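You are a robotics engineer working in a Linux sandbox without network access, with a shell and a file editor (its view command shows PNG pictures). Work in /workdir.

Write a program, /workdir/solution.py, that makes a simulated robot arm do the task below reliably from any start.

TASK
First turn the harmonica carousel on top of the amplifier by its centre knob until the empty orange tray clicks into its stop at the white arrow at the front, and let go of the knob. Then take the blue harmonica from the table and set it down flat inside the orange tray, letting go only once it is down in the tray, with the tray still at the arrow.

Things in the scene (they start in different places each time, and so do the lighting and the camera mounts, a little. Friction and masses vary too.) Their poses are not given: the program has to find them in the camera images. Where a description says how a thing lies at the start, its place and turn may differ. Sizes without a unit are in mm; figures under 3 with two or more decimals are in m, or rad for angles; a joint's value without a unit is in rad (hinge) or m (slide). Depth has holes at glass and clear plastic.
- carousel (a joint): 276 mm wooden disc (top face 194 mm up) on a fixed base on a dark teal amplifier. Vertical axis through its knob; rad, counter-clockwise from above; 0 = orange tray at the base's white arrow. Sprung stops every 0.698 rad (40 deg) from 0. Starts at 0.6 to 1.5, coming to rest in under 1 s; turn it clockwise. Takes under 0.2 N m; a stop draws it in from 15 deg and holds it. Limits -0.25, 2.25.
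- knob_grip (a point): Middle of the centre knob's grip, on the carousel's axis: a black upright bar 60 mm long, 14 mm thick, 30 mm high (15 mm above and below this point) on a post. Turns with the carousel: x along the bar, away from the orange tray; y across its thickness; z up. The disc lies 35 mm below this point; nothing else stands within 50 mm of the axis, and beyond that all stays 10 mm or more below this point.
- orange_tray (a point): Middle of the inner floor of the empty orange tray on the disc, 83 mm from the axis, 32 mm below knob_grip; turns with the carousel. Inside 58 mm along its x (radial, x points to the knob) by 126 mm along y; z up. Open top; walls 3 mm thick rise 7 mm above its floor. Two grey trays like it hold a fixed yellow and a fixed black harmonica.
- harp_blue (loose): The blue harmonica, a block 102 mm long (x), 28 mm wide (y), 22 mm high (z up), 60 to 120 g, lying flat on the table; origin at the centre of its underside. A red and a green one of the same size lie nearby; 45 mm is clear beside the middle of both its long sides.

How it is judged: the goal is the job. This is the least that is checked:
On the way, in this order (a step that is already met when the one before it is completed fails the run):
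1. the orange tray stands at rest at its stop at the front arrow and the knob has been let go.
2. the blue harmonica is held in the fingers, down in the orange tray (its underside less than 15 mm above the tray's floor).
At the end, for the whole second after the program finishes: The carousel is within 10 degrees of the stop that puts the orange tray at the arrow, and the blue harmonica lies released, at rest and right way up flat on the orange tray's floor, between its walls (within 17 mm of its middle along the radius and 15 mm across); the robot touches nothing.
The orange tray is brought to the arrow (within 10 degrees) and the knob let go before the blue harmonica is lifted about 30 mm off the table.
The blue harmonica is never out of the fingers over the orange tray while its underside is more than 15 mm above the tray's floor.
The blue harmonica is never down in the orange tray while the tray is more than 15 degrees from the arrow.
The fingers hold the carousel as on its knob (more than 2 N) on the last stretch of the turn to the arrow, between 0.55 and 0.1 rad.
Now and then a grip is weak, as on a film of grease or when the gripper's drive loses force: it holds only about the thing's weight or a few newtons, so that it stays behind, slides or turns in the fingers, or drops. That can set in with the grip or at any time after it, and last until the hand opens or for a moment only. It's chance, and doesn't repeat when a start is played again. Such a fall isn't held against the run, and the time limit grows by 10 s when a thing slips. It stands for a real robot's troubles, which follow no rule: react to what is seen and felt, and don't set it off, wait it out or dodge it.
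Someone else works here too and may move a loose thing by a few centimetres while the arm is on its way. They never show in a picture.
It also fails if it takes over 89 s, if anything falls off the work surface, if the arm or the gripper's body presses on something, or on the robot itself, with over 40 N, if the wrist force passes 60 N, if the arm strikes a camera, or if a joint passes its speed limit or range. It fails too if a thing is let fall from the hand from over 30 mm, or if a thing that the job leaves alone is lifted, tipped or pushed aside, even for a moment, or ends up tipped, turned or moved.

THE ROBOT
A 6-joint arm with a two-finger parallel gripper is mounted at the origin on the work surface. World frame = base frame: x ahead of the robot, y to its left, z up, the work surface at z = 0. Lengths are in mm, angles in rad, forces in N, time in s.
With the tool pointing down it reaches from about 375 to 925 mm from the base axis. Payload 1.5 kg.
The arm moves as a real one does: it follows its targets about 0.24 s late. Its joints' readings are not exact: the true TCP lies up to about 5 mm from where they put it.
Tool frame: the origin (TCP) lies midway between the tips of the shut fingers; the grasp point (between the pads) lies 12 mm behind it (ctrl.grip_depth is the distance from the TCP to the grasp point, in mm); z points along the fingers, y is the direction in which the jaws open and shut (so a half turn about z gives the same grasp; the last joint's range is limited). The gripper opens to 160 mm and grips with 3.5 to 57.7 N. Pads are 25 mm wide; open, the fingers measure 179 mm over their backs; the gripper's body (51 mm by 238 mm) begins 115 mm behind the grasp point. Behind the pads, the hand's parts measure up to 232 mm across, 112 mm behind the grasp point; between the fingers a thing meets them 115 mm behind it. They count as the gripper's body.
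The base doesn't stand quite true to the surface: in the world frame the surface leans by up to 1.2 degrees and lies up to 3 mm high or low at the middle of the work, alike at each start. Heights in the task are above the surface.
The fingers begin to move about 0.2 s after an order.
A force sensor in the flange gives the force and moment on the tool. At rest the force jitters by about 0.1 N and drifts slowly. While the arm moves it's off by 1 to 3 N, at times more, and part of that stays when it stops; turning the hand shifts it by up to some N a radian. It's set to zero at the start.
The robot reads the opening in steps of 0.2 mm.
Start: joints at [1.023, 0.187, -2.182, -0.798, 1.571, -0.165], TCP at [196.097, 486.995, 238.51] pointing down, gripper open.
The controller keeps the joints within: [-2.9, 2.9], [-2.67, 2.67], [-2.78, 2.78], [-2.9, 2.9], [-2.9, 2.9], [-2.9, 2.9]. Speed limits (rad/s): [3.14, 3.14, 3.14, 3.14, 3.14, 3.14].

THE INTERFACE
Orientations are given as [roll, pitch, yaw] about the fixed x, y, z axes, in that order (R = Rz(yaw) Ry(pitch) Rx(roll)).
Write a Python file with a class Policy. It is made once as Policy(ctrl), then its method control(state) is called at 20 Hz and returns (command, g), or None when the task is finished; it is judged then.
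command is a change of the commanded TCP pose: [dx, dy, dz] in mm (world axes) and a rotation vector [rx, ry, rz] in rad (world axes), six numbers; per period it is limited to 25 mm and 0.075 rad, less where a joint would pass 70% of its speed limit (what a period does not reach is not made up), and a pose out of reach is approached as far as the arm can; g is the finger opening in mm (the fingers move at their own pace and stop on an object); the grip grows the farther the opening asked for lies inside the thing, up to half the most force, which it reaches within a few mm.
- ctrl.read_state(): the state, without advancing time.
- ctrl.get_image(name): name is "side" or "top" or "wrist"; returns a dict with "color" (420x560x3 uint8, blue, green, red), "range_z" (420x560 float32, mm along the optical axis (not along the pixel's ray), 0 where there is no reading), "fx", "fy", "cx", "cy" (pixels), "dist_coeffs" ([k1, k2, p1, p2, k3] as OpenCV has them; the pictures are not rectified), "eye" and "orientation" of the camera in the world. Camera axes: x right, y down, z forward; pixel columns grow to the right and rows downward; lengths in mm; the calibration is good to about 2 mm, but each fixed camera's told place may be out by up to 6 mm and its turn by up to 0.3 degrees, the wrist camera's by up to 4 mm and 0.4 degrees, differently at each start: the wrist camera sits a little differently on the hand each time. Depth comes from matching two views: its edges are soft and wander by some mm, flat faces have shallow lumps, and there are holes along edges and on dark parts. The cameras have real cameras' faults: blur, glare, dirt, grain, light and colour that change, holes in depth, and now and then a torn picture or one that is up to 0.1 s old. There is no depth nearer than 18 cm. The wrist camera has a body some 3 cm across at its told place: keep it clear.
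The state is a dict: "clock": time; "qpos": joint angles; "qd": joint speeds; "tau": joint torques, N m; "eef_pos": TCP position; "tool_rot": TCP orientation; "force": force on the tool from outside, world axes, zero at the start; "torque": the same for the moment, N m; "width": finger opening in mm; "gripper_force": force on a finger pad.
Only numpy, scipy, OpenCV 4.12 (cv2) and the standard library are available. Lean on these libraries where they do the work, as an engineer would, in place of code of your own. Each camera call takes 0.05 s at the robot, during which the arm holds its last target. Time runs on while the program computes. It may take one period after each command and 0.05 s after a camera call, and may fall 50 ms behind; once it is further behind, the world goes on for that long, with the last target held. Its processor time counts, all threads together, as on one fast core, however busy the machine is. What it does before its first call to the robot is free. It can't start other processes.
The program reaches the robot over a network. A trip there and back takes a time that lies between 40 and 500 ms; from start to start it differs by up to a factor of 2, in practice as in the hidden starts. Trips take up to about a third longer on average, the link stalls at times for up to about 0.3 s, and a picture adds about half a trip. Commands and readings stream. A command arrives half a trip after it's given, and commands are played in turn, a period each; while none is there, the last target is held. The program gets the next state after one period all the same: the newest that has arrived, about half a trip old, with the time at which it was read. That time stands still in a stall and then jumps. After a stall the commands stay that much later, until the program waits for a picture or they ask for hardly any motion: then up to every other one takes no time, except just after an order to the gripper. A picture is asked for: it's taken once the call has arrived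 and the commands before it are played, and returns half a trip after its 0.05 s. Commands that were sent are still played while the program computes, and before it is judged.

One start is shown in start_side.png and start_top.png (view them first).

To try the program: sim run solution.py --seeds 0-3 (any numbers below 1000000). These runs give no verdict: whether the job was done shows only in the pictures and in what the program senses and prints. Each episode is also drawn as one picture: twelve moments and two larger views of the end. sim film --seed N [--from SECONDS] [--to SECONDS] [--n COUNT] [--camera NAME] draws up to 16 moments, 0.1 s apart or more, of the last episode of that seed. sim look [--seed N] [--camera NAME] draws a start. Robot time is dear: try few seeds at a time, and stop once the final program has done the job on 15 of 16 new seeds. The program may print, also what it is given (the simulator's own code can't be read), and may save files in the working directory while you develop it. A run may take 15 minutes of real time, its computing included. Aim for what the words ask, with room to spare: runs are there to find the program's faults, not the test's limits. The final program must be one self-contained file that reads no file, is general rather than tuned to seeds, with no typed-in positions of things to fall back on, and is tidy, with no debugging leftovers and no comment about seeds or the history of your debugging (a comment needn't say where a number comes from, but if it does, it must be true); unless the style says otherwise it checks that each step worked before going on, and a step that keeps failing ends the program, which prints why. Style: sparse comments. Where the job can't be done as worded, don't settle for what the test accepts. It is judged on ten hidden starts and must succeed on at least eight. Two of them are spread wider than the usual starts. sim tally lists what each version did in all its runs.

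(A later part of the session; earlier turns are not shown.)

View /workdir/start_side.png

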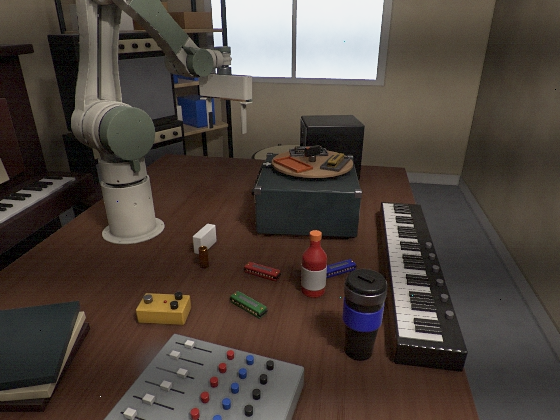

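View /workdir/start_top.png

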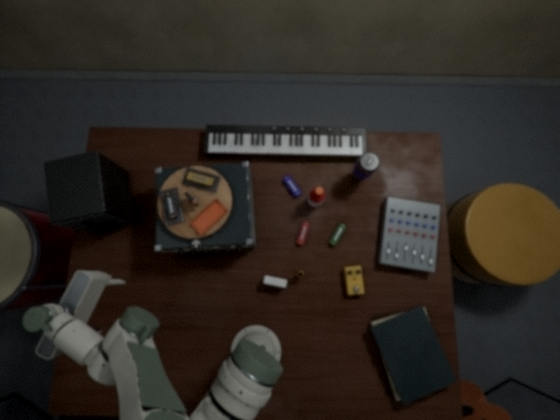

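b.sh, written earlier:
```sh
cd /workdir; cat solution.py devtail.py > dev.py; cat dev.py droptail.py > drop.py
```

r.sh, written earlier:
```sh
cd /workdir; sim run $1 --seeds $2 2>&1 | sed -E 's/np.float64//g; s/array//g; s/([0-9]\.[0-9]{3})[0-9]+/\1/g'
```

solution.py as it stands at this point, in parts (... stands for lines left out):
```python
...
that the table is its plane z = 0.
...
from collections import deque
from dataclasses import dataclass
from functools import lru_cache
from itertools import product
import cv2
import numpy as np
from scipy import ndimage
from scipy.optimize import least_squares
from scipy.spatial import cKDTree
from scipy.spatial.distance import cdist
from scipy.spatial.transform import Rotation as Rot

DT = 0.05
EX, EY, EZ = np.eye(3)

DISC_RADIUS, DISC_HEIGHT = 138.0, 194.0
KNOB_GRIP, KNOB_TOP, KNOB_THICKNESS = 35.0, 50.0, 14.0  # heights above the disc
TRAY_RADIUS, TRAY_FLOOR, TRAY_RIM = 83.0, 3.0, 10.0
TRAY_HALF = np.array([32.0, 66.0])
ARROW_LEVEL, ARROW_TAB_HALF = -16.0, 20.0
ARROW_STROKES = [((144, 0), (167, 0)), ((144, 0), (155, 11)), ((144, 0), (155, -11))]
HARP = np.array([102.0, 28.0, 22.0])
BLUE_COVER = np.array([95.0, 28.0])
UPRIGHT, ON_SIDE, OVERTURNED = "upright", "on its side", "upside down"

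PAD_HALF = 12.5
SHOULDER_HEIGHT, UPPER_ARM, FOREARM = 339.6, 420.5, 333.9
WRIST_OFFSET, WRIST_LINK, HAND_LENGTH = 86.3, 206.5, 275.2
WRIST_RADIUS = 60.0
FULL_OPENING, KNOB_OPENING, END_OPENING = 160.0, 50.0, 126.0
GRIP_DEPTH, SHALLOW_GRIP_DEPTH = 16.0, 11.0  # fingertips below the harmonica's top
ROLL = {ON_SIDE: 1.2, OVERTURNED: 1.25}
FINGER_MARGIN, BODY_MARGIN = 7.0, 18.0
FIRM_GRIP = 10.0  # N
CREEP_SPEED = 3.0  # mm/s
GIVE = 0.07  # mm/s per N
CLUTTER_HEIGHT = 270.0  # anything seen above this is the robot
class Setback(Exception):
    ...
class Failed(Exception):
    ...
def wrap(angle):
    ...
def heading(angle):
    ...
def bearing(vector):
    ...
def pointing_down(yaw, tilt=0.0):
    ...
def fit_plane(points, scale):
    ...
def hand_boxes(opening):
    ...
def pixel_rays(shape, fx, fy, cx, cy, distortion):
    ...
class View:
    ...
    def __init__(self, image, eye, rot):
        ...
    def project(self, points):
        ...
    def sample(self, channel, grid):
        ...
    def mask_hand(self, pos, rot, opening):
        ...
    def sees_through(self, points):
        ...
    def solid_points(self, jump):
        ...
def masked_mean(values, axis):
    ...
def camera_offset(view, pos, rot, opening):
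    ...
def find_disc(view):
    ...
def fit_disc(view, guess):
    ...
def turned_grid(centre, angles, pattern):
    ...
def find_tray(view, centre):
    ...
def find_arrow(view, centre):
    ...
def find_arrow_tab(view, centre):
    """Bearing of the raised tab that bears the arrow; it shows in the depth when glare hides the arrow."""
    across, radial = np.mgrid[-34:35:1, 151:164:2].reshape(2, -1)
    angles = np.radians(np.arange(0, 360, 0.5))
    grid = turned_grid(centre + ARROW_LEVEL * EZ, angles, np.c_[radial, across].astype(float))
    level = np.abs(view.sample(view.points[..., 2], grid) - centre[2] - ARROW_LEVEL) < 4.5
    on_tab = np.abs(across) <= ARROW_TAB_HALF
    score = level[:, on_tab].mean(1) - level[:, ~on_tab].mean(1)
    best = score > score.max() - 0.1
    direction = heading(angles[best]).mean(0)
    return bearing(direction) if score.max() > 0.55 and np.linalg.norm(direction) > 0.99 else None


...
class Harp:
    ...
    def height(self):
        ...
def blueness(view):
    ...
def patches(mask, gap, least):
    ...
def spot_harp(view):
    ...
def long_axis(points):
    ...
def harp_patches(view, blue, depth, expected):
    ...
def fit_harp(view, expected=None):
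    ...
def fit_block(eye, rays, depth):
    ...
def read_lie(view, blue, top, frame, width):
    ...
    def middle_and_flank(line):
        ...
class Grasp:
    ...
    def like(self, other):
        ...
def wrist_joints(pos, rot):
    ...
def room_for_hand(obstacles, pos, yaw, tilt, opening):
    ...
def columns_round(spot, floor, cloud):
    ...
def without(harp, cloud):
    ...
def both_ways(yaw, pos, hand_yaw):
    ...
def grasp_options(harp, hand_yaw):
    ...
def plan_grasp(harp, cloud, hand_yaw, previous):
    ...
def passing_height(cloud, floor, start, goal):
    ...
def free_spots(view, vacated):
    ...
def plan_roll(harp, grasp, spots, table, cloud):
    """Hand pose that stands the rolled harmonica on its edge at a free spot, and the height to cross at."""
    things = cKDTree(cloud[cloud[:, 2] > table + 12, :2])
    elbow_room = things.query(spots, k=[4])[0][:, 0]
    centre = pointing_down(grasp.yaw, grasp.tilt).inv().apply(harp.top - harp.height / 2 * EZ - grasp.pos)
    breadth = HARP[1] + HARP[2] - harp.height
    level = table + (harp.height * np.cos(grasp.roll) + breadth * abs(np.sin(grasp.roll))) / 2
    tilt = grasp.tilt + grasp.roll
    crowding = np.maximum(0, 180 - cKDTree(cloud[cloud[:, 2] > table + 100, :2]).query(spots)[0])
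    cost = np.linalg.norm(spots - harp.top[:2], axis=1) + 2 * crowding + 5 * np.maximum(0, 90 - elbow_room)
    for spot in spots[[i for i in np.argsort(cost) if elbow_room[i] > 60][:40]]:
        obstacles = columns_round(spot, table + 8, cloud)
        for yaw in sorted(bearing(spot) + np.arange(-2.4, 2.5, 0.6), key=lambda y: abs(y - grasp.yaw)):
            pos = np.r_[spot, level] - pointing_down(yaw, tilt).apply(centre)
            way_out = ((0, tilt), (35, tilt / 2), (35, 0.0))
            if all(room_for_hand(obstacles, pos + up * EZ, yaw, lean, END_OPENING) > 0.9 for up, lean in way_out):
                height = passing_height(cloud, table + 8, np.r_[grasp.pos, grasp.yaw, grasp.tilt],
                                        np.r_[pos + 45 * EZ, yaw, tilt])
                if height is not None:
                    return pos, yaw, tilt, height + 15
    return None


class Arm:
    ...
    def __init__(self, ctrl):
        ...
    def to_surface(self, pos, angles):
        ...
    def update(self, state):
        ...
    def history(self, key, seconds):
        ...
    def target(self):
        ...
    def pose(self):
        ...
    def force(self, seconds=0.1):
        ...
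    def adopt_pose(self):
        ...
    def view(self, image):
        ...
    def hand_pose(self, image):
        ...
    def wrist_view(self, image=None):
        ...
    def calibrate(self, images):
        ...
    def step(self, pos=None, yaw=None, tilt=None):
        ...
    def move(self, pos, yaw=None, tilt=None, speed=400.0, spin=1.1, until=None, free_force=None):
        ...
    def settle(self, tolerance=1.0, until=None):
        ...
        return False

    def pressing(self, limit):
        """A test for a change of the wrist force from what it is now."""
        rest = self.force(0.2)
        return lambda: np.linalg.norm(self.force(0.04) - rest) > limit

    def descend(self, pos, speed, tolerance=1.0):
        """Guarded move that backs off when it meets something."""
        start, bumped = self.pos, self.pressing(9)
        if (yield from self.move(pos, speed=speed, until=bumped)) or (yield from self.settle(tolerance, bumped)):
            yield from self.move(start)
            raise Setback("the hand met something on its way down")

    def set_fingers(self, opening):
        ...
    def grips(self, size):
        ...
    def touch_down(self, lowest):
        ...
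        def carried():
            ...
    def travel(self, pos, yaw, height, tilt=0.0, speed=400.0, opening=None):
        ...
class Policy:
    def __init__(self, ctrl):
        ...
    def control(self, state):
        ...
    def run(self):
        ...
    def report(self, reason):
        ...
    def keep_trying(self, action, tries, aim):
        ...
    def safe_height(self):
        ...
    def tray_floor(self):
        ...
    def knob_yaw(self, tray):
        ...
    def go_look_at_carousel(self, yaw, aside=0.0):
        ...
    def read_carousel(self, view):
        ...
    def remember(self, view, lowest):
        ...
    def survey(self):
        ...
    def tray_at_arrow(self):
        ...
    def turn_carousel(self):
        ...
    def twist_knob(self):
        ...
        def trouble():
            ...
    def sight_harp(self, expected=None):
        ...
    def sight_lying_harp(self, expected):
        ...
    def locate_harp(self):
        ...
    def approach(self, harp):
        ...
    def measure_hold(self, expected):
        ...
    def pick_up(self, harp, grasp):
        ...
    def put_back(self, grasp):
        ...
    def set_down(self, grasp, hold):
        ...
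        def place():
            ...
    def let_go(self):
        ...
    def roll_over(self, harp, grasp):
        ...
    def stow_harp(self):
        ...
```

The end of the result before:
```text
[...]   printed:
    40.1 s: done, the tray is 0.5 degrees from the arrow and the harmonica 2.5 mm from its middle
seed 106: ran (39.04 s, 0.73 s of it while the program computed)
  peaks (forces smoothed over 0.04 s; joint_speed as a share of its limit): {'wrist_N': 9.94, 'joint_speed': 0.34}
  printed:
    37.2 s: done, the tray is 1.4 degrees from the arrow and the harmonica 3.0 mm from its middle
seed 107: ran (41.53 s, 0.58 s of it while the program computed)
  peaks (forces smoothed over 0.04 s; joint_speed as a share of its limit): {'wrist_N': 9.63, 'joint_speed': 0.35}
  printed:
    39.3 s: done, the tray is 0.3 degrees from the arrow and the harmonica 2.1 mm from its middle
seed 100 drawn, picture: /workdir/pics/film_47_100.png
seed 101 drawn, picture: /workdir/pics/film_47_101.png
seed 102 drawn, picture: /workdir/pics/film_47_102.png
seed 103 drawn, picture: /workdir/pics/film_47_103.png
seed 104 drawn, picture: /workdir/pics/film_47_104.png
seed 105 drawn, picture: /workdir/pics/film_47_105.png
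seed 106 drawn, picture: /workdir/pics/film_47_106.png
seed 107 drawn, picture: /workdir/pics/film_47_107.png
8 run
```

```bash
cd /workdir; python3 - <<'E'
s=open('solution.py').read()
def rep(a,b,n=1):
    global s
    assert s.count(a)==n,(s.count(a),a)
    s=s.replace(a,b)
rep("EX, EY, EZ = np.eye(3)","EZ = np.array([0.0, 0.0, 1.0])")
rep('''KNOB_GRIP, KNOB_TOP, KNOB_THICKNESS = 35.0, 50.0, 14.0  # heights above the disc
TRAY_RADIUS, TRAY_FLOOR, TRAY_RIM = 83.0, 3.0, 10.0
''','''KNOB_GRIP, KNOB_TOP, TRAY_FLOOR, TRAY_RIM, ARROW_LEVEL = 35.0, 50.0, 3.0, 10.0, -16.0  # heights above the disc
KNOB_THICKNESS, TRAY_RADIUS, ARROW_TAB_HALF = 14.0, 83.0, 20.0
''')
rep("ARROW_LEVEL, ARROW_TAB_HALF = -16.0, 20.0\n","")
rep("seeds","origins",3)
rep("def descend(self, pos, speed, tolerance=1.0):","def descend(self, pos, speed):")
rep("self.settle(tolerance, bumped)","self.settle(until=bumped)")
rep("elbow_room","bare_radius",3)
rep("[-34:35:1, ","[-34:35, ")
open('solution.py','w').write(s)
E
grep -E "^(def|class)|^    def" solution.py | sort | uniq -d; sh b.sh; cat dev.py > knob.py; cat >> knob.py <<'E'
_P2=Policy
class Policy(_P2):
    t0=None; done=False
    def control(s,state):
        r=super().control(state); a=s.arm
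        if r is None: return r
        if s.t0 is None and state['gripper_force']>20: s.t0=a.clock
        if s.t0 and not s.done and a.clock>s.t0+0.6:
            if r[1]>30: s.done=True
            else: return r[0],16.0
        return r
E
sh r.sh knob.py 40,41; sed -n '62,335p' solution.py
```

```text
    def __init__(self, ctrl):
seed 40: ran (52.0 s, 1.02 s of it while the program computed)
  peaks (forces smoothed over 0.04 s; joint_speed as a share of its limit): {'wrist_N': 8.9, 'joint_speed': 0.36}
  printed:
    12.5 s: lost the firm hold on the knob
    15.1 s: the tray is 80 degrees from the arrow
    50.0 s: done, the tray is 0.9 degrees from the arrow and the harmonica 5.2 mm from its middle
    /workdir/d/r_29006.pk
seed 41: ran (40.28 s, 0.76 s of it while the program computed)
  peaks (forces smoothed over 0.04 s; joint_speed as a share of its limit): {'wrist_N': 11.18, 'joint_speed': 0.39}; upsets: ['harp_blue was moved 15 mm at 16.9 s']
  printed:
    13.1 s: lost the firm hold on the knob
    38.1 s: done, the tray is 0.8 degrees from the arrow and the harmonica 1.4 mm from its middle
    /workdir/d/r_27305.pk
seed 40 drawn, picture: /workdir/pics/film_49_40.png
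seed 41 drawn, picture: /workdir/pics/film_49_41.png
2 run
def bearing(vector):
    return np.arctan2(vector[1], vector[0])


def pointing_down(yaw, tilt=0.0):
    return Rot.from_euler("xyz", [np.pi, tilt, yaw])


def fit_plane(points, scale):
    """Robust z = a x + b y + c."""
    points = points[:: len(points) // 3000 + 1]
    design = np.c_[points[:, :2], np.ones(len(points))]
    return least_squares(lambda c: design @ c - points[:, 2], [0, 0, np.median(points[:, 2])],
                         jac=lambda c: design, loss="cauchy", f_scale=scale, x_scale="jac").x


def hand_boxes(opening):
    """Lower and upper corners, in the tool frame, of six finger boxes, body, camera and wrist."""
    boxes = []
    for side, (thickness, back, front) in product((1, -1), ((11, -40, 0), (19, -100, -40), (36, -127, -100))):
        y = sorted((side * opening / 2, side * (opening / 2 + thickness)))
        boxes.append([(-13, y[0], back), (13, y[1], front)])
    boxes += [[(-26, -119, -200), (26, 119, -126)], [(58, -6, -218), (98, 34, -178)],
              [(-60, -60, -340), (60, 60, -195)]]
    return np.array(boxes, float)


@lru_cache(maxsize=None)
def pixel_rays(shape, fx, fy, cx, cy, distortion):
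    pixels = np.indices(shape, np.float32)[::-1].reshape(2, -1).T
    matrix = np.array([[fx, 0, cx], [0, fy, cy], [0, 0, 1]])
    flat = cv2.undistortPoints(pixels[:, None].copy(), matrix, np.array(distortion))
    return np.dstack([flat.reshape(*shape, 2), np.ones(shape, np.float32)])


class View:
    """One picture, with a 3D point for each pixel (NaN where there is no depth)."""

    def __init__(self, image, eye, rot):
        self.lens = tuple(image[k] for k in ("fx", "fy", "cx", "cy")) + (tuple(image["dist_coeffs"]),)
        self.eye, self.rot = eye, rot.as_matrix()
        self.color = cv2.medianBlur(image["color"], 3).astype(np.float32)
        self.depth = image["range_z"]
        rays = pixel_rays(self.depth.shape, *self.lens) @ self.rot.T.astype(np.float32)
        self.points = rays * np.where(self.depth > 0, self.depth, np.nan)[..., None] + eye.astype(np.float32)
        self.hand, self.hand_pose = np.zeros(self.depth.shape, np.uint8), None

    def project(self, points):
        fx, fy, cx, cy, (k1, k2, p1, p2, k3) = self.lens
        local = (points - self.eye) @ self.rot
        x, y = (np.clip(local[..., i] / local[..., 2], -1.3, 1.3) for i in (0, 1))
        r2 = x * x + y * y
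        radial = 1 + r2 * (k1 + r2 * (k2 + r2 * k3))
        u = x * radial + 2 * p1 * x * y + p2 * (r2 + 2 * x * x)
        v = y * radial + 2 * p2 * x * y + p1 * (r2 + 2 * y * y)
        return np.stack([fx * u + cx, fy * v + cy], -1).astype(np.float32)

    def sample(self, channel, grid):
        """The channel at a 2D grid of 3D points; NaN outside the picture and on the hand."""
        channel = np.where(self.hand, np.nan, channel).astype(np.float32)
        return cv2.remap(channel, self.project(grid), None, cv2.INTER_LINEAR, borderValue=np.nan)

    def mask_hand(self, pos, rot, opening):
        self.hand_pose = pos, rot
        for box in hand_boxes(opening)[:6]:
            corners = pos + rot.apply(list(product(*box.T)))
            cv2.fillConvexPoly(self.hand, cv2.convexHull(self.project(corners).astype(np.int32)), 1)
        edge = pos + rot.apply([(26, y, -134) for y in np.linspace(-60, 80, 5)])
        self.hand[int(self.project(edge)[:, 1].min()) - 4:] = 1
        self.hand = cv2.dilate(self.hand, np.ones((7, 7), np.uint8))

    def sees_through(self, points):
        """Which of these points the picture shows to be empty space."""
        nearest = cv2.erode(cv2.medianBlur(self.depth, 3), None)
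        u, v = np.rint(self.project(points)).astype(int).T
        inside = (u >= 0) & (u < nearest.shape[1]) & (v >= 0) & (v < nearest.shape[0])
        distance = (points - self.eye) @ self.rot[:, 2]
        return inside & (distance > 0) & (nearest[v * inside, u * inside] > distance + 10)

    def solid_points(self, jump):
        """Points off the hand and off depth edges."""
        near = cv2.erode(np.where(self.depth > 0, self.depth, 1e5).astype(np.float32), None)
        keep = (self.depth > 0) & (cv2.dilate(self.depth, None) - near < jump)
        points = self.points[keep & (cv2.dilate(self.hand, None, iterations=3) == 0)]
        if self.hand_pose:
            pos, rot = self.hand_pose
            local = rot.inv().apply(points - pos)
            points = points[(np.abs(local[:, :2]) > (30, 110)).any(1) | (local[:, 2] > 12)]
        return points


def masked_mean(values, axis):
    return np.nansum(values, axis) / np.maximum(np.isfinite(values).sum(axis), 1)


def camera_offset(view, pos, rot, opening):
    """Where the wide-open fingers show in the wrist picture, less where they are (tool frame)."""
    local = (view.points[view.depth > 0] - pos) @ rot.as_matrix()
    x, y, z = local[(local[:, 2] < -8) & (np.abs(local[:, 0]) < 22)].T
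    fingers = [np.abs(y - side * opening / 2) < 14 for side in (1, -1)]
    if min(f.sum() for f in fingers) < 100:
        return None
    pads = [y[f & (x < np.percentile(x[f], 95) - 4)] for f in fingers]
    dy = np.mean([np.median(pad) for pad in pads])
    backs = np.abs(y - dy) - opening / 2
    fronts = x[(backs > 2) & (backs < 8) & (x > 5)]
    if len(fronts) < 20:
        return None
    dx = np.median(fronts) - PAD_HALF

    # The tips are where the dark pads end.
    along = np.arange(-14, 14.1, 0.25)
    brightness = np.log(view.color.sum(2) + 30)
    step = 0
    for side in (1, -1):
        gx, gz = np.meshgrid(dx + np.linspace(-8, 8, 17), along)
        grid = np.dstack([gx, np.full_like(gx, dy + side * opening / 2), gz])
        profile = view.sample(brightness, grid @ rot.as_matrix().T + pos).mean(1)
        step = step + ndimage.gaussian_filter1d(profile, 5, order=1)
    offset = np.array([dx, dy, along[np.argmax(step)]])
    return offset if np.abs(offset).max() < 7 else None


def find_disc(view):
    """Rough centre of the carousel in an overhead picture."""
    cell = 5.0
    gx, gy = np.meshgrid(np.arange(150, 1000, cell), np.arange(-850, 850, cell))
    grid = np.dstack([gx, gy, np.full_like(gx, DISC_HEIGHT)])
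    height = view.sample(ndimage.grey_closing(np.nan_to_num(view.points[..., 2]), 3), grid)
    level = ((height > DISC_HEIGHT - 12) & (height < DISC_HEIGHT + 30)).astype(np.float32)
    radius = cell * np.hypot(*np.mgrid[-35:36, -35:36])
    inside, around = radius < DISC_RADIUS, (radius > DISC_RADIUS) & (radius < DISC_RADIUS + 30)
    score = cv2.filter2D(level, -1, inside / inside.sum() - around / around.sum())
    return grid.reshape(-1, 3)[np.argmax(score)] if score.max() > 0.55 else None


def fit_disc(view, guess):
    """Centre of the disc's top face, from its depth and the colour edge of its rim."""
    points = view.points[view.depth > 0]
    heights = points[np.hypot(*(points - guess)[:, :2].T) < DISC_RADIUS - 15, 2]
    heights = heights[np.abs(heights - guess[2]) < 20]
    if len(heights) < 3000:
        return None
    level = np.percentile(heights, 25)
    for _ in range(4):
        level = heights[np.abs(heights - level) < 1.8].mean()
    centre = np.r_[guess[:2], level]

    rays = heading(np.linspace(0, 2 * np.pi, 180, endpoint=False))
    span = np.arange(-60, 61) / 2
    wood = view.sample(2 * view.color[..., 2] - view.color[..., 0],
                       centre + rays[:, None] * (DISC_RADIUS + span)[:, None])
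    edge = np.nan_to_num(-ndimage.gaussian_filter1d(wood, 2, axis=1, order=1))
    rows = np.arange(len(rays))
    shifts = np.array(list(product(np.arange(-16, 17.0), repeat=2)))
    columns = np.rint(60 + 2 * shifts @ rays[:, :2].T).astype(int)
    best = np.argmax(edge[rows, columns].sum(1))
    window = columns[best][:, None] + np.arange(-6, 7)
    peak = window[rows, edge[rows[:, None], window].argmax(1)]
    strength = edge[rows, peak]
    rim = (rays[:, :2] * (DISC_RADIUS + span[peak])[:, None])[strength > 0.3 * np.percentile(strength, 80)]
    if len(rim) < 60:
        return None
    fit = least_squares(lambda c: np.hypot(*(rim - c[:2]).T) - c[2], np.r_[shifts[best], DISC_RADIUS],
                        loss="cauchy", f_scale=0.5)
    if abs(fit.x[2] - DISC_RADIUS) > 3 or (np.abs(fit.fun) < 1.2).sum() < 60:
        return None
    return centre + np.r_[fit.x[:2], 0]


def turned_grid(centre, angles, pattern):
    """The 2D pattern laid round the centre at each of the angles, one row for each."""
    return (centre + heading(angles)[:, None] * pattern[:, :1]
            + heading(angles + np.pi / 2)[:, None] * pattern[:, 1:])


def find_tray(view, centre):
    """Bearing of the orange tray from the carousel's axis."""
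    _, green, red = cv2.split(view.color)
    redness = (red - green) / (red + green + 20)
    pattern = np.mgrid[-41:42:2, -75:76:2].reshape(2, -1).T.astype(float)
    outside = (np.abs(pattern) - TRAY_HALF).max(1)
    pattern[:, 0] += TRAY_RADIUS
    keep = (outside > -10) & (np.hypot(*pattern.T) < DISC_RADIUS - 6)
    angles = np.radians(np.arange(0, 360, 4.0))
    for _ in range(2):
        values = view.sample(redness, turned_grid(centre + TRAY_RIM * EZ, angles, pattern[keep]))
        score = masked_mean(values[:, outside[keep] < 0], 1) - masked_mean(values[:, outside[keep] > 0], 1)
        score[np.isfinite(values).mean(1) < 0.5] = 0
        best = angles[np.argmax(score)]
        angles = best + np.radians(np.arange(-4, 4.1, 0.2))
    return wrap(best) if score.max() > 0.04 else None


def find_arrow(view, centre):
    """Bearing of the white arrow from the carousel's axis."""
    stencil = np.zeros((37, 172), np.uint8)
    for start, end in ARROW_STROKES:
        cv2.line(stencil, (start[0], start[1] + 18), (end[0], end[1] + 18), 1, 4)
    across, radial = np.mgrid[-18:19, 149:170].reshape(2, -1)
    shape = stencil[across + 18, radial] - stencil[across + 18, radial].mean()
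    angles = np.radians(np.arange(0, 360, 0.5))
    grid = turned_grid(centre + ARROW_LEVEL * EZ, angles, np.c_[radial, across].astype(float))
    white = view.sample(view.color.min(2), grid)
    white -= white.mean(1, keepdims=True)
    score = np.nan_to_num(white @ shape / (np.hypot(white.std(1), 8) * shape.std() * len(shape)))
    level = masked_mean(view.sample(view.points[..., 2], grid[:, ::7]) - centre[2] > ARROW_LEVEL - 20, 1)
    score[level < 0.3] = 0
    return wrap(angles[np.argmax(score)]) if score.max() > 0.45 else find_arrow_tab(view, centre)


def find_arrow_tab(view, centre):
    """Bearing of the raised tab that bears the arrow; it shows in the depth when glare hides the arrow."""
    across, radial = np.mgrid[-34:35, 151:164:2].reshape(2, -1)
    angles = np.radians(np.arange(0, 360, 0.5))
    grid = turned_grid(centre + ARROW_LEVEL * EZ, angles, np.c_[radial, across].astype(float))
    level = np.abs(view.sample(view.points[..., 2], grid) - centre[2] - ARROW_LEVEL) < 4.5
    on_tab = np.abs(across) <= ARROW_TAB_HALF
    score = level[:, on_tab].mean(1) - level[:, ~on_tab].mean(1)
    best = score > score.max() - 0.1
    direction = heading(angles[best]).mean(0)
    return bearing(direction) if score.max() > 0.55 and np.linalg.norm(direction) > 0.99 else None


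@dataclass
class Harp:
    top: np.ndarray  # middle of the face that is up
    yaw: float
    slope: float  # rise along yaw
    lie: str = UPRIGHT
    facing: np.ndarray = None  # where its plate faces when it is on its side, if that shows

    @property
    def height(self):
        return HARP[1] if self.lie == ON_SIDE else HARP[2]


def blueness(view):
    blue, green, red = cv2.split(view.color)
    return (blue - np.maximum(green, red)) / (blue + 25)


def patches(mask, gap, least):
    """Convex hulls of the mask's larger parts, joined across gaps of so many pixels."""
    joined = cv2.morphologyEx(mask.astype(np.uint8), cv2.MORPH_CLOSE, np.ones((gap, gap), np.uint8))
    _, labels, stats, _ = cv2.connectedComponentsWithStats(joined)
    for label in 1 + np.argsort(-stats[1:, cv2.CC_STAT_AREA])[:12]:
        if stats[label, cv2.CC_STAT_AREA] >= least:
            hull = cv2.convexHull(cv2.findNonZero((labels == label).astype(np.uint8)))
            yield cv2.fillConvexPoly(np.zeros_like(joined), hull, 1)


def spot_harp(view):
    """Rough place of the blue harmonica in a picture from a fixed camera."""
    blue = blueness(view)
    for threshold in (0.3, 0.22, 0.15):
        found = []
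        for patch in patches(blue > threshold, 5, 30):
            points = view.points[(patch > 0) & (view.depth > 0)]
            if len(points) < 20:
                continue
            middle = np.median(points, 0)
            width, length = np.sqrt(12 * np.abs(np.linalg.eigvalsh(np.cov(points[:, :2].T))))
            low, high = np.percentile(points[:, 2], [10, 90])
            resting = 4 < middle[2] < 38 or DISC_HEIGHT - 30 < middle[2] < DISC_HEIGHT + 55
            if resting and high - low < 28 and 70 < length < 135 and width < 50:
                found.append((abs(length - HARP[0]), middle))
        if found:
            return min(found, key=lambda f: f[0])[1]
    return None


def long_axis(points):
    return np.r_[np.linalg.eigh(np.cov(points[:, :2].T))[1][:, 1], 0]
```

```bash
cd /workdir; python3 - <<'E'
import cv2,numpy as np,time
p=np.random.rand(560000,3)+[0,0,1]; t=time.process_time(); cv2.projectPoints(p,np.zeros(3),np.zeros(3),np.eye(3),np.zeros(5)); print(time.process_time()-t)
s=open('solution.py').read()
s=s.replace('''    def project(self, points):
''','''    def project(self, points):
        """As cv2.projectPoints, without its Jacobian, which is slow on large grids."""
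''')
open('solution.py','w').write(s)
E
sim run solution.py --seeds 200-207 | grep -v drawn
```

```text
6.490831398
seed 200: ran (39.85 s, 1.15 s of it while the program computed)
  peaks (forces smoothed over 0.04 s; joint_speed as a share of its limit): {'wrist_N': 8.87, 'joint_speed': 0.34}
  printed:
    37.9 s: done, the tray is 0.7 degrees from the arrow and the harmonica 3.3 mm from its middle
seed 201: ran (43.26 s, 1.16 s of it while the program computed)
  peaks (forces smoothed over 0.04 s; joint_speed as a share of its limit): {'wrist_N': 13.65, 'joint_speed': 0.36}
  printed:
    41.3 s: done, the tray is 0.9 degrees from the arrow and the harmonica 3.2 mm from its middle
seed 202: ran (40.97 s, 1.33 s of it while the program computed)
  peaks (forces smoothed over 0.04 s; joint_speed as a share of its limit): {'wrist_N': 10.02, 'joint_speed': 0.36}
  printed:
    38.9 s: done, the tray is 0.3 degrees from the arrow and the harmonica 1.7 mm from its middle
seed 203: ran (42.15 s, 0.55 s of it while the program computed)
  peaks (forces smoothed over 0.04 s; joint_speed as a share of its limit): {'wrist_N': 10.85, 'joint_speed': 0.35}; upsets: ['harp_blue was moved 23 mm at 20.2 s']
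  printed:
    40.1 s: done, the tray is 1.1 degrees from the arrow and the harmonica 2.9 mm from its middle
seed 204: ran (40.65 s, 0.45 s of it while the program computed)
  peaks (forces smoothed over 0.04 s; joint_speed as a share of its limit): {'wrist_N': 9.31, 'joint_speed': 0.39}
  printed:
    38.7 s: done, the tray is 0.2 degrees from the arrow and the harmonica 2.4 mm from its middle
seed 205: ran (40.17 s, 0.38 s of it while the program computed)
  peaks (forces smoothed over 0.04 s; joint_speed as a share of its limit): {'wrist_N': 8.39, 'joint_speed': 0.33}; upsets: ['harp_blue was moved 21 mm at 17.8 s']
  printed:
    38.2 s: done, the tray is 0.0 degrees from the arrow and the harmonica 3.3 mm from its middle
seed 206: ran (46.62 s, 0.34 s of it while the program computed)
  peaks (forces smoothed over 0.04 s; joint_speed as a share of its limit): {'wrist_N': 13.25, 'joint_speed': 0.38}; upsets: ['harp_blue was moved 22 mm at 19.8 s']
  printed:
    26.0 s: the harmonica slipped out of the fingers
    44.7 s: done, the tray is 0.0 degrees from the arrow and the harmonica 2.2 mm from its middle
seed 207: ran (47.61 s, 0.19 s of it while the program computed)
  peaks (forces smoothed over 0.04 s; joint_speed as a share of its limit): {'wrist_N': 10.29, 'joint_speed': 0.35}; upsets: ['harp_blue was moved 16 mm at 18.5 s']
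  printed:
    25.9 s: the harmonica slipped out of the fingers
    45.6 s: done, the tray is 0.4 degrees from the arrow and the harmonica 3.2 mm from its middle
8 run
```

```bash
cd /workdir; sim run solution.py --seeds 208-215 | grep -v drawn; python3 - <<'E'
import cv2,glob,numpy as np
t=[]
for s in range(200,216):
    im=cv2.imread(glob.glob(f'/workdir/pics/film_*_{s}.png')[0])[675:]
    a=np.hstack([cv2.resize(im[20:360,120:460],(225,225)),cv2.resize(im[110:350,740:1060],(300,225))])
    t.append(cv2.putText(a,str(s),(3,18),0,.6,(0,255,0),2))
cv2.imwrite('/workdir/m.png',np.vstack([np.hstack(t[i:i+4]) for i in range(0,16,4)]))
E
sim tally | tail -20
```

View /workdir/m.png

```text
seed 208: ran (40.01 s, 0.84 s of it while the program computed)
  peaks (forces smoothed over 0.04 s; joint_speed as a share of its limit): {'wrist_N': 9.75, 'joint_speed': 0.34}
  printed:
    38.0 s: done, the tray is 0.2 degrees from the arrow and the harmonica 2.8 mm from its middle
seed 209: ran (44.3 s, 0.56 s of it while the program computed)
  peaks (forces smoothed over 0.04 s; joint_speed as a share of its limit): {'wrist_N': 9.93, 'joint_speed': 0.35}
  printed:
    23.4 s: the harmonica slipped out of the fingers
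    42.4 s: done, the tray is 0.5 degrees from the arrow and the harmonica 3.0 mm from its middle
seed 210: ran (42.8 s, 0.64 s of it while the program computed)
  peaks (forces smoothed over 0.04 s; joint_speed as a share of its limit): {'wrist_N': 21.24, 'joint_speed': 0.34}; upsets: ['harp_blue was moved 23 mm at 20.6 s']
  printed:
    40.9 s: done, the tray is 0.1 degrees from the arrow and the harmonica 3.6 mm from its middle
seed 211: ran (40.44 s, 0.68 s of it while the program computed)
  peaks (forces smoothed over 0.04 s; joint_speed as a share of its limit): {'wrist_N': 8.41, 'joint_speed': 0.37}; upsets: ['harp_blue was moved 22 mm at 18.3 s']
  printed:
    38.5 s: done, the tray is 0.4 degrees from the arrow and the harmonica 3.1 mm from its middle
seed 212: ran (39.7 s, 0.51 s of it while the program computed)
  peaks (forces smoothed over 0.04 s; joint_speed as a share of its limit): {'wrist_N': 8.48, 'joint_speed': 0.34}
  printed:
    37.7 s: done, the tray is 0.2 degrees from the arrow and the harmonica 2.2 mm from its middle
seed 213: ran (47.17 s, 0.43 s of it while the program computed)
  peaks (forces smoothed over 0.04 s; joint_speed as a share of its limit): {'wrist_N': 8.24, 'joint_speed': 0.34}
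  printed:
    45.0 s: done, the tray is 0.3 degrees from the arrow and the harmonica 2.6 mm from its middle
seed 214: ran (41.74 s, 0.57 s of it while the program computed)
  peaks (forces smoothed over 0.04 s; joint_speed as a share of its limit): {'wrist_N': 9.31, 'joint_speed': 0.35}; upsets: ['harp_blue was moved 24 mm at 18.7 s']
  printed:
    39.7 s: done, the tray is 2.5 degrees from the arrow and the harmonica 3.1 mm from its middle
seed 215: ran (46.45 s, 0.96 s of it while the program computed)
  peaks (forces smoothed over 0.04 s; joint_speed as a share of its limit): {'wrist_N': 13.25, 'joint_speed': 0.34}; upsets: ['harp_blue was moved 25 mm at 22.0 s']
  printed:
    44.3 s: done, the tray is 0.9 degrees from the arrow and the harmonica 1.5 mm from its middle
8 run
versions 1-2: 5 runs
version 3, dev.py: 2 runs, on seeds 2-3; peak wrist force 9 N, highest fall 0 mm, largest shift of a thing to be left alone 0 mm
version 4, drop.py: 4 runs, on seeds 10-13; peak wrist force 23 N, highest fall 214 mm, largest shift of a thing to be left alone 0 mm
version 5, drop.py: 4 runs, on seeds 13-16; peak wrist force 12 N, highest fall 161 mm, largest shift of a thing to be left alone 2 mm
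version 6, drop.py: 4 runs, on seeds 13-14,17-18; peak wrist force 25 N, highest fall 228 mm, largest shift of a thing to be left alone 2 mm
version 7, dev.py: 6 runs, on seeds 20-25; peak wrist force 51 N, highest fall 0 mm, largest shift of a thing to be left alone 19 mm
version 8, dev2.py: 1 runs, on seeds 24; peak wrist force 10 N, highest fall 0 mm, largest shift of a thing to be left alone 0 mm
version 9, dev.py: 4 runs, on seeds 24,26-28; peak wrist force 13 N, highest fall 0 mm, largest shift of a thing to be left alone 0 mm
version 10, drop.py: 4 runs, on seeds 30-33; peak wrist force 20 N, highest fall 194 mm, largest shift of a thing to be left alone 4 mm
version 11, drop.py: 5 runs, on seeds 31,33-36; peak wrist force 14 N, highest fall 214 mm, largest shift of a thing to be left alone 6 mm
version 12, solution.py: 8 runs, on seeds 100-107; peak wrist force 20 N, highest fall 0 mm, largest shift of a thing to be left alone 0 mm
version 13, knob.py: 2 runs, on seeds 40-41; peak wrist force 11 N, highest fall 0 mm, largest shift of a thing to be left alone 0 mm
version 14, solution.py as it stands: 16 runs, on seeds 200-215; peak wrist force 21 N, highest fall 0 mm, largest shift of a thing to be left alone 0 mm
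```

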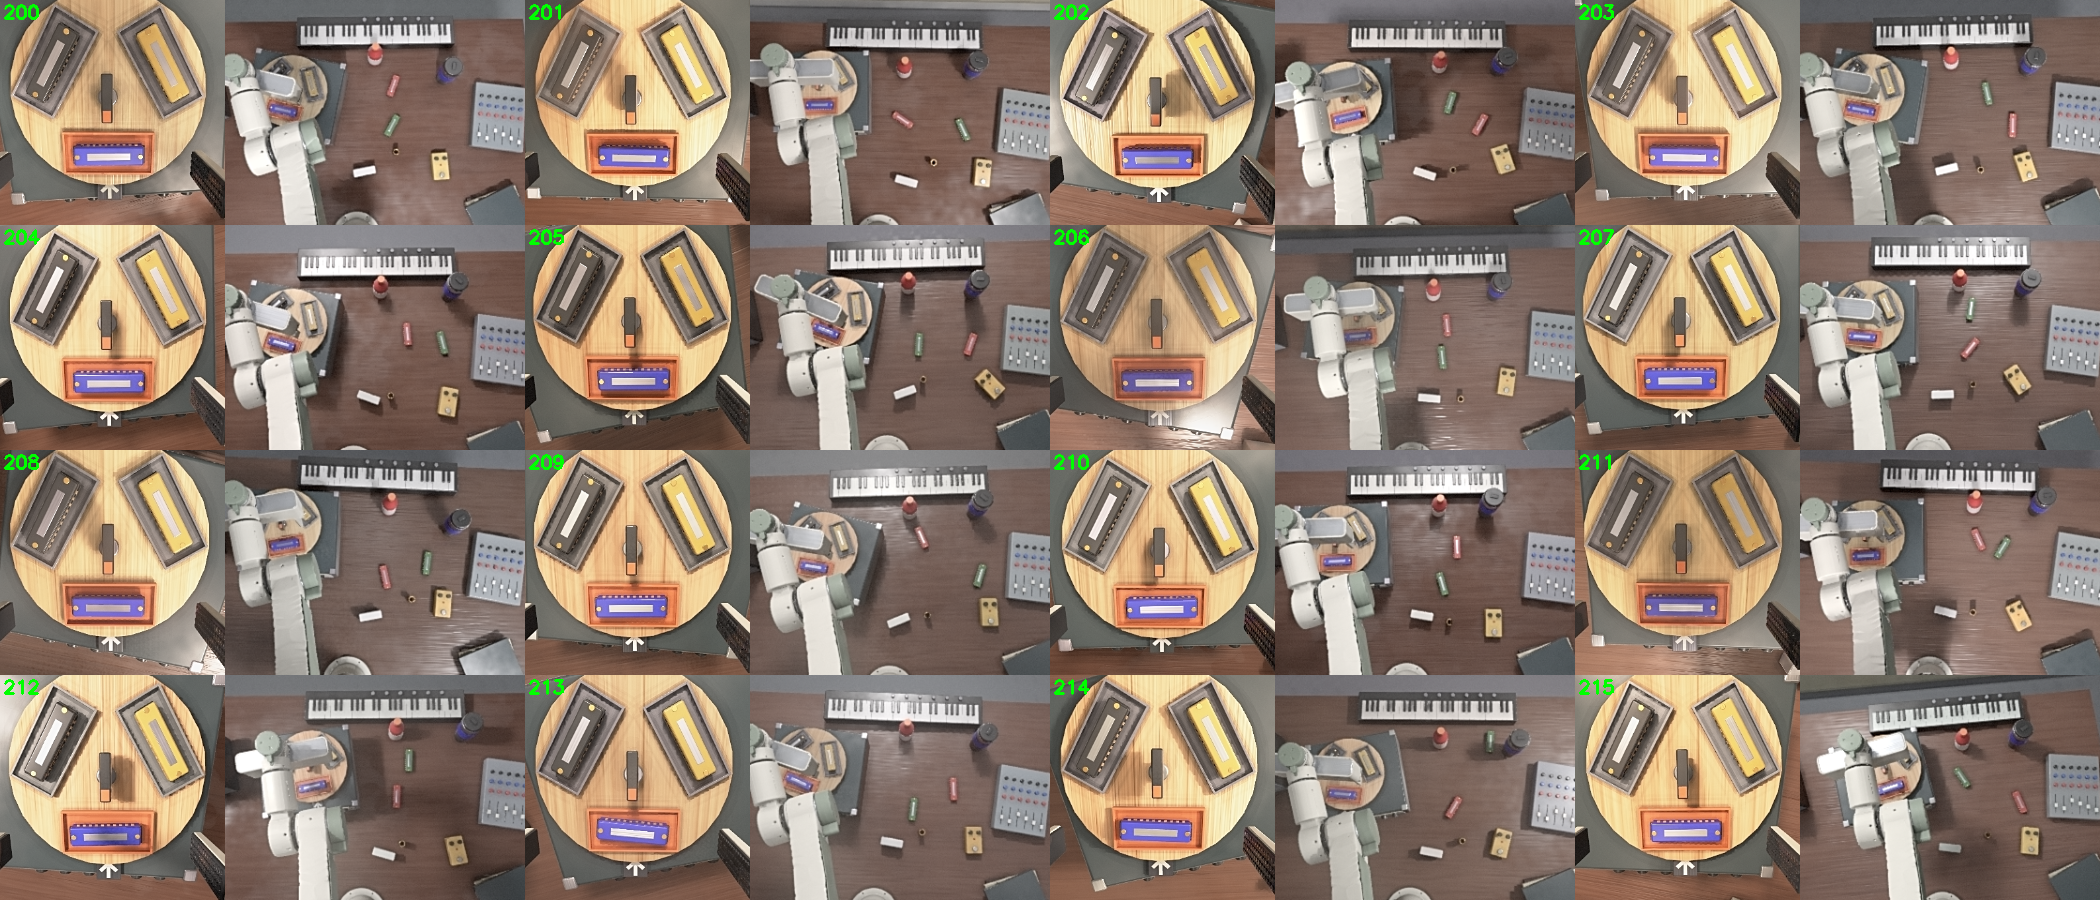

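```bash
cd /workdir; rm -rf d old __pycache__ m.png m2.png *.sh; find . -maxdepth 1 -name '*.py' ! -name solution.py -delete; ls; sim tally | tail -1
```

```text
pics
solution.py
start_side.png
start_top.png
version 14, solution.py as it stands: 16 runs, on seeds 200-215; peak wrist force 21 N, highest fall 0 mm, largest shift of a thing to be left alone 0 mm
```

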